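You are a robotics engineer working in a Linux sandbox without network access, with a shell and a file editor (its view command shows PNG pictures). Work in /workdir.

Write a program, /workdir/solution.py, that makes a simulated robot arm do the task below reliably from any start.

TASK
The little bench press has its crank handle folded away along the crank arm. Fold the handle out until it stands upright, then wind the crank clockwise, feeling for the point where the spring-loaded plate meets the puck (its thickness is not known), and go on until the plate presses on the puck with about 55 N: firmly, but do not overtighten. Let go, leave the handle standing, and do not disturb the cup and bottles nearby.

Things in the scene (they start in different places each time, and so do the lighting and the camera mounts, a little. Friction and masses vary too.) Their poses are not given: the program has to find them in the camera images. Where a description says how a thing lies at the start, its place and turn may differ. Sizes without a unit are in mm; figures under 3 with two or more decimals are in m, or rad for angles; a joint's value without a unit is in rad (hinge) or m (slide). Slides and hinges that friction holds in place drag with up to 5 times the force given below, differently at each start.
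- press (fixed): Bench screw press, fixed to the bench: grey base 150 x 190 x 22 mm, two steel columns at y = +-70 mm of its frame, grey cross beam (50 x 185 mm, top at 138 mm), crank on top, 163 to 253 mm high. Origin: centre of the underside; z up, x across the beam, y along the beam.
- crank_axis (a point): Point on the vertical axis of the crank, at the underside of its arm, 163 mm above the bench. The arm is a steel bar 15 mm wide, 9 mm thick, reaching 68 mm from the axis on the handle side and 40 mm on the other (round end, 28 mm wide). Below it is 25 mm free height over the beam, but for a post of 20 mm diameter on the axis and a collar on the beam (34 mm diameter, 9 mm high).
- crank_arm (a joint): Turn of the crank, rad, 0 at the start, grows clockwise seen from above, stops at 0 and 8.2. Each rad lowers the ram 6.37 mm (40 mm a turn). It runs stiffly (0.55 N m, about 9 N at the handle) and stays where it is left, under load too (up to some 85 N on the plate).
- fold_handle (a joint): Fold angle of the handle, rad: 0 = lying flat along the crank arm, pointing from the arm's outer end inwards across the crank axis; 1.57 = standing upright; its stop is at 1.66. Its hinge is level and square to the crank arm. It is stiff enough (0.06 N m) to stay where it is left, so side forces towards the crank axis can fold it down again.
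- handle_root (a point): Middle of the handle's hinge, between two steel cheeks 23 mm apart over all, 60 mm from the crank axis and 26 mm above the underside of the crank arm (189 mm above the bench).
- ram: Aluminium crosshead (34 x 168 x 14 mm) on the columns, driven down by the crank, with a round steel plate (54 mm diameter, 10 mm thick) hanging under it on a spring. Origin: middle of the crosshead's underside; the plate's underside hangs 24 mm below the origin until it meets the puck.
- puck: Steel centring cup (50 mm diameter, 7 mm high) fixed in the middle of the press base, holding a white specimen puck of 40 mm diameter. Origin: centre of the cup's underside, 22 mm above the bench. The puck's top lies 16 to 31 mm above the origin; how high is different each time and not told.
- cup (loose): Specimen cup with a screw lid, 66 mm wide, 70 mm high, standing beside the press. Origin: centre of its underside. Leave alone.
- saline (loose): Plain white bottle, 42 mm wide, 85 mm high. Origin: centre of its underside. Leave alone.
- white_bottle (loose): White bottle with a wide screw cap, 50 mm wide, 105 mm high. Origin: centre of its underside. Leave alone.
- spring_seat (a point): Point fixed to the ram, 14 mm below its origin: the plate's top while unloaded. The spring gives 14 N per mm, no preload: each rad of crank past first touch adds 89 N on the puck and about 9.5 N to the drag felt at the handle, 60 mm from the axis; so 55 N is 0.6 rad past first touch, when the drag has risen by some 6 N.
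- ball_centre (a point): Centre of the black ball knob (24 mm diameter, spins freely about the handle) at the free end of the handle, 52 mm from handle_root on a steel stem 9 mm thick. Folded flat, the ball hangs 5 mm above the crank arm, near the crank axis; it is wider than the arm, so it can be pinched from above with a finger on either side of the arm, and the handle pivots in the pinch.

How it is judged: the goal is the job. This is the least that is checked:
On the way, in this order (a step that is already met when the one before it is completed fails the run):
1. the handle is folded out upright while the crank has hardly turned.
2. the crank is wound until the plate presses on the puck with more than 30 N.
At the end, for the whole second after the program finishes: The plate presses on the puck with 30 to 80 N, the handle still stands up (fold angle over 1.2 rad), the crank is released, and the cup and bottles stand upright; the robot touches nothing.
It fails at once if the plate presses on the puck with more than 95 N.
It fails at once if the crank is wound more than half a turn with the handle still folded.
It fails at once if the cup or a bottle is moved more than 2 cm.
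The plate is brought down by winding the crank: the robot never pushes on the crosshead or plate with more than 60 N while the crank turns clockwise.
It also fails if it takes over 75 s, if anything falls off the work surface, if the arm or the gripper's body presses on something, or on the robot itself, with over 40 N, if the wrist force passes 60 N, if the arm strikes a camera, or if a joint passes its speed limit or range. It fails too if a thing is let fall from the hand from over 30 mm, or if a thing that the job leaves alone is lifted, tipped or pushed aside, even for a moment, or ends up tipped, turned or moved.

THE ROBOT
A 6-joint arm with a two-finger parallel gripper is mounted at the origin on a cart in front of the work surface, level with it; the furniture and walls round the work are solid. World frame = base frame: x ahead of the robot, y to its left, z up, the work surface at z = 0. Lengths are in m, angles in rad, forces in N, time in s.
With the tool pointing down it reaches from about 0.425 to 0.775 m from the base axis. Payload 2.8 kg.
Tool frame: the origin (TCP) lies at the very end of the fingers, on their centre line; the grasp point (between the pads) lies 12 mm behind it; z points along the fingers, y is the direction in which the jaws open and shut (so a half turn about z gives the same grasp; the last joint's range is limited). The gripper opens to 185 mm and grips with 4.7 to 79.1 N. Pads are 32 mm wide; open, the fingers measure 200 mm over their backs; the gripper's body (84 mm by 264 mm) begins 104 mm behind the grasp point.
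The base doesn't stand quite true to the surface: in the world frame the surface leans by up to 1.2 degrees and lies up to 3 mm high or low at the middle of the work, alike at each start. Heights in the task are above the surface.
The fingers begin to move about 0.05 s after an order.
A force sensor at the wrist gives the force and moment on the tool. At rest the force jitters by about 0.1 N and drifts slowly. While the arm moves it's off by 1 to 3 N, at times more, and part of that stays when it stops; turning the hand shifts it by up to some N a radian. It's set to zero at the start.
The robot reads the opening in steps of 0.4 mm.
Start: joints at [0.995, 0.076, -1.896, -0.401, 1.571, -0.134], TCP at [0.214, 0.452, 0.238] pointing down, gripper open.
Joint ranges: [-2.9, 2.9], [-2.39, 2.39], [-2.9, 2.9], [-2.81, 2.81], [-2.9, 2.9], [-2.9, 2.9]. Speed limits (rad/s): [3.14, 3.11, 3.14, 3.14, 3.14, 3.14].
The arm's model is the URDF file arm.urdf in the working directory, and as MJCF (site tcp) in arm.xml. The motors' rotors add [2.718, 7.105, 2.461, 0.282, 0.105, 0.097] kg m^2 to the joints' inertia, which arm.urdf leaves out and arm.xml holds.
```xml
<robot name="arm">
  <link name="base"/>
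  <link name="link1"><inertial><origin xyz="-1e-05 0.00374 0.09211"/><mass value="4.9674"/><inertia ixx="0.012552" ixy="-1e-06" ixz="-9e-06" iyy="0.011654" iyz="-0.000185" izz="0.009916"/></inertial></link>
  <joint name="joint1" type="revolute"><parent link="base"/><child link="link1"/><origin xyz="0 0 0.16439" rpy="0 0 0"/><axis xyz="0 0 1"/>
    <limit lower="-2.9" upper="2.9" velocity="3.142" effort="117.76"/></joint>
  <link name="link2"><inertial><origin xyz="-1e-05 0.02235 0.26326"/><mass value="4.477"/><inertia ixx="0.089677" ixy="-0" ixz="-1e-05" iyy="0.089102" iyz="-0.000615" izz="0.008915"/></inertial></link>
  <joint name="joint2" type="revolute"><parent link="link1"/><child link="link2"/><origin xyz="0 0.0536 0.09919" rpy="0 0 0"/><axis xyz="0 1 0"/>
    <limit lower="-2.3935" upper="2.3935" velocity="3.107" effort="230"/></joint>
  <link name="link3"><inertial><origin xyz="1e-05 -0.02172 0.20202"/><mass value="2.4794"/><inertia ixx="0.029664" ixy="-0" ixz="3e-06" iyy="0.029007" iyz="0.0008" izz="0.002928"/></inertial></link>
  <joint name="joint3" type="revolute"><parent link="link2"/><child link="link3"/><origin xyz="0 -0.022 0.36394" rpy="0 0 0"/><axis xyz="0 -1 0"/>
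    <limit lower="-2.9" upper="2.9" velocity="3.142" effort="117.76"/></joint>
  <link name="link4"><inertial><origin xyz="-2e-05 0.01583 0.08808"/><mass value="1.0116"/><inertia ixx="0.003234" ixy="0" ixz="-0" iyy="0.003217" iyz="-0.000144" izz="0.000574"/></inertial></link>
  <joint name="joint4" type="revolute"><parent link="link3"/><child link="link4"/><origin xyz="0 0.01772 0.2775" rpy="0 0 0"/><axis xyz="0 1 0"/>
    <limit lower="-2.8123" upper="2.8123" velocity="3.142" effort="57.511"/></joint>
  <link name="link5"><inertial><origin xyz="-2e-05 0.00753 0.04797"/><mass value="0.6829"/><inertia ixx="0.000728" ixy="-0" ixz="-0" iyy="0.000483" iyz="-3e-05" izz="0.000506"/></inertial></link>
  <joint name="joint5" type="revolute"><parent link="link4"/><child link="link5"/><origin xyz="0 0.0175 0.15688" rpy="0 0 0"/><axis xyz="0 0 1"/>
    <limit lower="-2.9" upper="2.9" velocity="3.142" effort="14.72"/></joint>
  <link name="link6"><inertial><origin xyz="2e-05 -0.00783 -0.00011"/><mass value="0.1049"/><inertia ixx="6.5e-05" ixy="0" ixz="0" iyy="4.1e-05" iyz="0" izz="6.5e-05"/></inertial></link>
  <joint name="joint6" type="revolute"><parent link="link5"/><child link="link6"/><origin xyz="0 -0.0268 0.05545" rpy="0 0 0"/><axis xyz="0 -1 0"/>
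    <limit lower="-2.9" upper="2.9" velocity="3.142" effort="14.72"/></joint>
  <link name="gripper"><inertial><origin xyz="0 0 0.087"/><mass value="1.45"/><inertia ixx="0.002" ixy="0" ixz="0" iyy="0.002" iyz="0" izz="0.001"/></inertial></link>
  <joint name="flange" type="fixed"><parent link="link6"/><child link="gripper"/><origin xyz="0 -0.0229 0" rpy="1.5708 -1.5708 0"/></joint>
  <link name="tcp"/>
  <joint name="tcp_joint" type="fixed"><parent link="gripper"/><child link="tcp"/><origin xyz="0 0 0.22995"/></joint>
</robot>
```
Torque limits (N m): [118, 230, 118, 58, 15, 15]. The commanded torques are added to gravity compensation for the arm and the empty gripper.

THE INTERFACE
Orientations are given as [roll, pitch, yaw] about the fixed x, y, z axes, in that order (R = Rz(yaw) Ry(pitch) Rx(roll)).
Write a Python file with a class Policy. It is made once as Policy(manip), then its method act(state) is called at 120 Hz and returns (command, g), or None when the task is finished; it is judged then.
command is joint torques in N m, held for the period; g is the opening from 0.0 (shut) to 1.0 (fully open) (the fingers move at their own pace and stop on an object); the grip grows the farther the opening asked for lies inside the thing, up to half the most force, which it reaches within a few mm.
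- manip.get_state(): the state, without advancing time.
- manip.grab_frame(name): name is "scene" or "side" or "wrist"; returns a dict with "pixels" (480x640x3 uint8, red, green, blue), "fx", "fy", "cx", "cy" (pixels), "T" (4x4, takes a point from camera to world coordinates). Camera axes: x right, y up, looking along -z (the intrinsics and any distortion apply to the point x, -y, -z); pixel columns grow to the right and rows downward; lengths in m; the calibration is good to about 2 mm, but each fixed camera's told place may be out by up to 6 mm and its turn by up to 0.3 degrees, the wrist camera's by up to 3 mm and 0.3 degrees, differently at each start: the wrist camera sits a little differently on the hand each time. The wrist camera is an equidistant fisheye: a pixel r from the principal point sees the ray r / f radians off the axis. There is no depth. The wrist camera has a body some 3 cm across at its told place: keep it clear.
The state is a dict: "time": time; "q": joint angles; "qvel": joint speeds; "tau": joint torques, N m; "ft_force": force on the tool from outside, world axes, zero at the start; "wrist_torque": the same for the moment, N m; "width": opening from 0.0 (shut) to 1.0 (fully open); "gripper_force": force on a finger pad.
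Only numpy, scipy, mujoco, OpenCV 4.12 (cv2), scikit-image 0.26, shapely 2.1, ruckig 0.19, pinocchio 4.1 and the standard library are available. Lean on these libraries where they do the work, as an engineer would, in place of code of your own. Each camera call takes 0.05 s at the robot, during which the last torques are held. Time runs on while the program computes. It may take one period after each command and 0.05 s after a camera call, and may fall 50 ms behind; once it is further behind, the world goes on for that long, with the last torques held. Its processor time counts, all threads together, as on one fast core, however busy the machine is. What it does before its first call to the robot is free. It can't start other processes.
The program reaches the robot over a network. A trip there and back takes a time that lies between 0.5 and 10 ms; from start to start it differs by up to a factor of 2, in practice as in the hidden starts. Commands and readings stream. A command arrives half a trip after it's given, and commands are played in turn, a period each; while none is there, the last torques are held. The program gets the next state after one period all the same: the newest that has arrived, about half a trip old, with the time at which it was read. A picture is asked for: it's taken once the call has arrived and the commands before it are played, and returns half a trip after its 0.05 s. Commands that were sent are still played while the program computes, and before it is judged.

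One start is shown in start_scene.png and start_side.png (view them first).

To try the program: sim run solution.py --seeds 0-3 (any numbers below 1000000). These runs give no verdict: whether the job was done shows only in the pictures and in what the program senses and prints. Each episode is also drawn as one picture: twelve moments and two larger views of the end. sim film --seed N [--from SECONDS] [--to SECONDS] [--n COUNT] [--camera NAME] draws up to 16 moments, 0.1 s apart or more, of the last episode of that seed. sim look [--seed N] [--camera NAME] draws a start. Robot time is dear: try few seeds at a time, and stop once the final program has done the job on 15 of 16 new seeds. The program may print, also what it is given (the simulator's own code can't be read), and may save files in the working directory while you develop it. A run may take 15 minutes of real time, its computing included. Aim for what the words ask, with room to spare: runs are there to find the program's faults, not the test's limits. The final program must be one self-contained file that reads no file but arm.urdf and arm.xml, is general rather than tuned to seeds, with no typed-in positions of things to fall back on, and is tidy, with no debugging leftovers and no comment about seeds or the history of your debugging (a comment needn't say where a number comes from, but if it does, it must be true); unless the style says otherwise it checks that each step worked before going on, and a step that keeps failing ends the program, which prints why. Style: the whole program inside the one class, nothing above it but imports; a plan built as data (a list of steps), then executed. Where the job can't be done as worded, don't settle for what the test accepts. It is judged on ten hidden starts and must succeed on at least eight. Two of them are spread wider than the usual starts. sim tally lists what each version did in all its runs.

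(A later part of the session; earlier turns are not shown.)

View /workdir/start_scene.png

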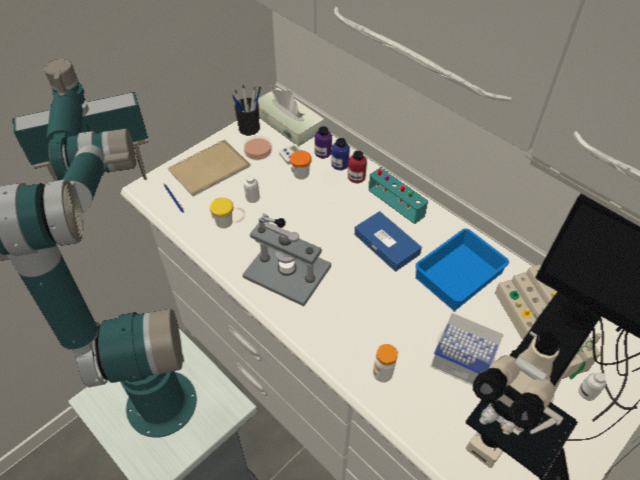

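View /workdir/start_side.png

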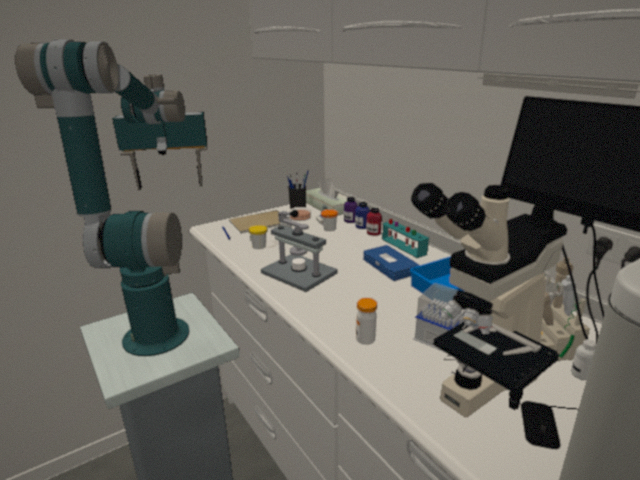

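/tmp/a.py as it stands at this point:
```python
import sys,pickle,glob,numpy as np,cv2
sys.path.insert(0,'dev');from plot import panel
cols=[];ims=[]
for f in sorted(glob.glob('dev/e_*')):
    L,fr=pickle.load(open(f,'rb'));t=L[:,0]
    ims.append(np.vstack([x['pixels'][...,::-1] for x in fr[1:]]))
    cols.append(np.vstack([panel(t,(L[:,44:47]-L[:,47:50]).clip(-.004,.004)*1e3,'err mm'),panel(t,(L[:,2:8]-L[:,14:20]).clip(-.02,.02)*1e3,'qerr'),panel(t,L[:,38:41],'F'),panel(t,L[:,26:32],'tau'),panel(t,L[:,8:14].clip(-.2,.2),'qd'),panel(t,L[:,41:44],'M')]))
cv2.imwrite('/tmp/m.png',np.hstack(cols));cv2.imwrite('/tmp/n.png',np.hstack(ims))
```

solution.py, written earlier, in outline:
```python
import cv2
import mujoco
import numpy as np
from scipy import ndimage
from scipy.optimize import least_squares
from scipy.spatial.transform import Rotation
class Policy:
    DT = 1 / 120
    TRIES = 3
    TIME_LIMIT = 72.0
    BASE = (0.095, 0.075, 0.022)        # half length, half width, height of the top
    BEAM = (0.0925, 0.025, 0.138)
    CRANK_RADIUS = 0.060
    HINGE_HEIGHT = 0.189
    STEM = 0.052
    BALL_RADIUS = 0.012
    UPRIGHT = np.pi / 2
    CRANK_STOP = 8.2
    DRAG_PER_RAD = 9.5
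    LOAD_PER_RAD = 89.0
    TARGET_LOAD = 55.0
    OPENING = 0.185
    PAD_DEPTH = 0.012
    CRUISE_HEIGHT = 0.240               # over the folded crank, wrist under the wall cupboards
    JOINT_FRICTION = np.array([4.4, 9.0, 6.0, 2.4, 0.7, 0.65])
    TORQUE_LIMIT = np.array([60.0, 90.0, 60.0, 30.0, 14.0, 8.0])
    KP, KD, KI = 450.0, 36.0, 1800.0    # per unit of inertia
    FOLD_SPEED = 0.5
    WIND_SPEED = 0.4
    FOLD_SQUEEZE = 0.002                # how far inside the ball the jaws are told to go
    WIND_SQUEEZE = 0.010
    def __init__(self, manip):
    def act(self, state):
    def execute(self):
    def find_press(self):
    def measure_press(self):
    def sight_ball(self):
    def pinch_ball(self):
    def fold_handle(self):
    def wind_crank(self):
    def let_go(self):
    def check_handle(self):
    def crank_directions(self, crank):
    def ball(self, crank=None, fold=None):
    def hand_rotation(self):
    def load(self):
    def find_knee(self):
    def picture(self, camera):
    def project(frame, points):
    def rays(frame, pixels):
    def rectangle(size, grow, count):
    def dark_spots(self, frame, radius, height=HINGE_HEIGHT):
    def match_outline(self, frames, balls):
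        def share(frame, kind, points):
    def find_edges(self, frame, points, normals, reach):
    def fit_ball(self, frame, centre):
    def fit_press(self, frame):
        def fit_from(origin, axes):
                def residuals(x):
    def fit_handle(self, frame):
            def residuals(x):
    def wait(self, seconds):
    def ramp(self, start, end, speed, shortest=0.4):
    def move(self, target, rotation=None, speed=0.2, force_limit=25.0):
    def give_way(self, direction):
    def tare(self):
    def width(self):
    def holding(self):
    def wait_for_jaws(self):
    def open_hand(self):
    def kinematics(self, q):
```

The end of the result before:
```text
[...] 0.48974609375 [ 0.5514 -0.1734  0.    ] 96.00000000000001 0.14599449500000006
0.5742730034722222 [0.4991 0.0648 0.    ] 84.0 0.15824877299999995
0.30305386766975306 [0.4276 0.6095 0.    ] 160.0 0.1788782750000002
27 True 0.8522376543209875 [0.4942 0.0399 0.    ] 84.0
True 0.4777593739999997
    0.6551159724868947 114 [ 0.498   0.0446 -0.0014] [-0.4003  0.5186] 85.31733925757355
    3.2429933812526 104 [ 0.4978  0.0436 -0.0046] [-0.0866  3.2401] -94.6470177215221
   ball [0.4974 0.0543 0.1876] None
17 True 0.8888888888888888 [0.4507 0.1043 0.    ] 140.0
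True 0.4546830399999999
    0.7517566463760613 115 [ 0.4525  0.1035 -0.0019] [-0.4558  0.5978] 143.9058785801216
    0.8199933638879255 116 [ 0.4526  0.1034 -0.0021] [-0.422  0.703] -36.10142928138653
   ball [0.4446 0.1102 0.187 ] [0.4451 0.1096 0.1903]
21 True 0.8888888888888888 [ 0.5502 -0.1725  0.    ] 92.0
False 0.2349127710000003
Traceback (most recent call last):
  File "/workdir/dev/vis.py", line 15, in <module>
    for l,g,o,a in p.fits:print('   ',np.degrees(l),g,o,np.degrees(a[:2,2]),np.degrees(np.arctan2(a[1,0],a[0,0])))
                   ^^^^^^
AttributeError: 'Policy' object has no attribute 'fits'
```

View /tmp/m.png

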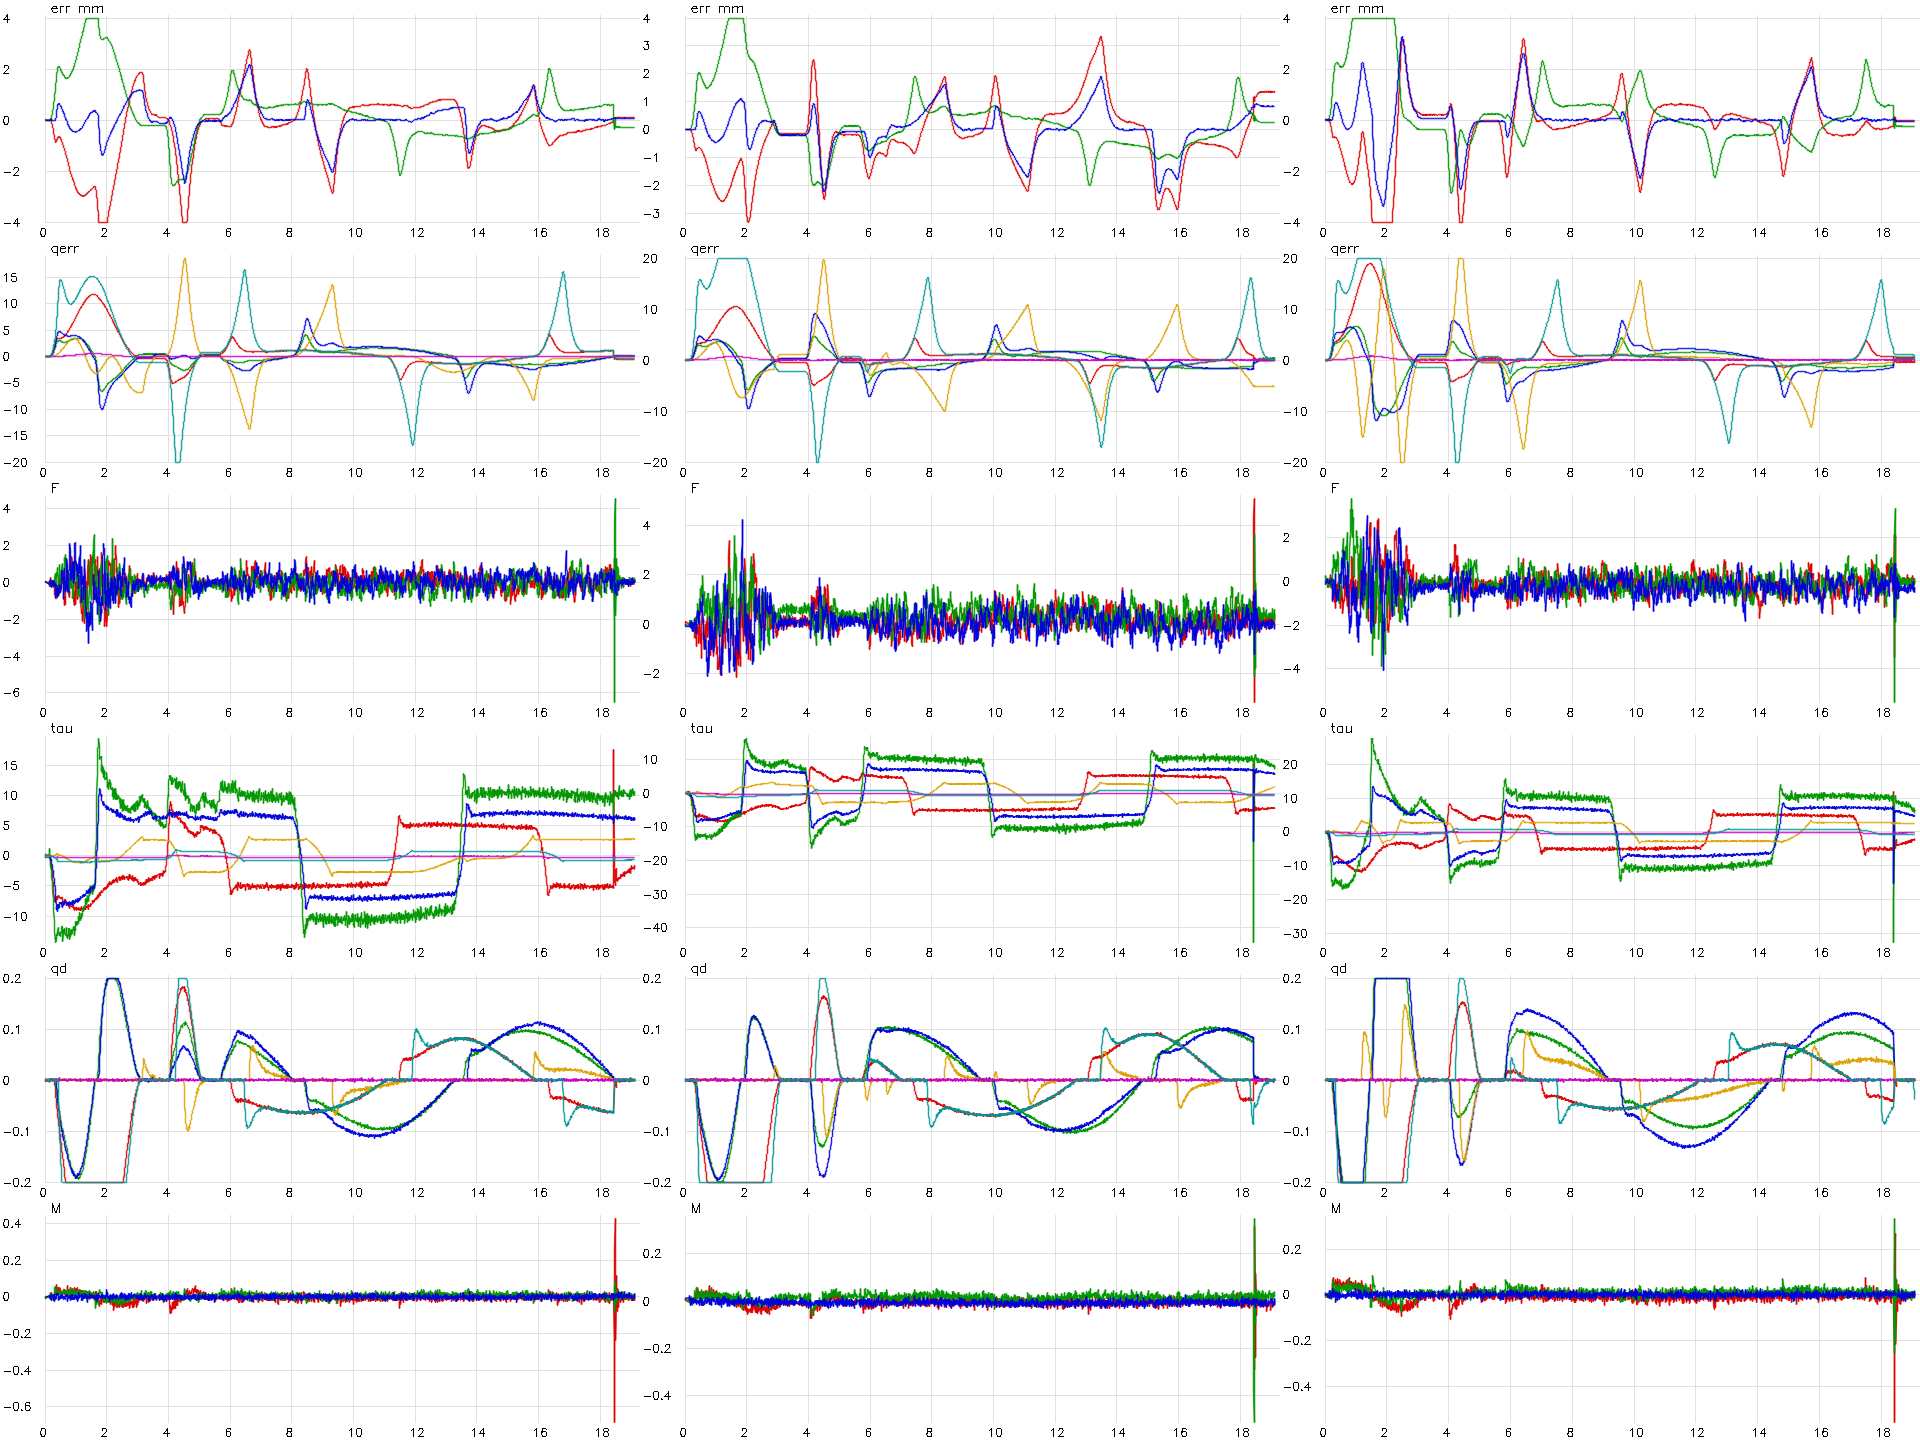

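```bash
cd /workdir; cat > /tmp/a.py <<'E'
import sys,pickle,glob,numpy as np,cv2,time
sys.path.insert(0,'.');from solution import Policy
class M:
    def grab_frame(s,n):return s.fr[n]
m=M();rows=[]
for f in sorted(glob.glob('dev/g_*')):
    m.fr=pickle.load(open(f,'rb'))[1];p=Policy(m);r=[]
    for n in('scene','side'):
        F=p.picture(n);im=(F['value'].clip(0,1)[...,None]*[255,255,255]).astype('u1');im[F['grey'],2]=0;im[F['white'],0]=150
        r.append(cv2.resize(im[130:370,160:400],None,fx=2,fy=2))
    rows.append(np.vstack(r))
B=[]
for f,c in zip(sorted(glob.glob('dev/e_*')),[(296,292),(289,262),(290,266)]):
    fr=pickle.load(open(f,'rb'))[1][1]['pixels'];B.append(cv2.resize((fr[c[1]-40:c[1]+40,c[0]-40:c[0]+40,::-1]*2.).clip(0,255).astype('u1'),(640,640),interpolation=0))
cv2.imwrite('/tmp/m.png',np.vstack([np.hstack(rows),np.hstack(B)]))
E
python /tmp/a.py
```

View /tmp/m.png

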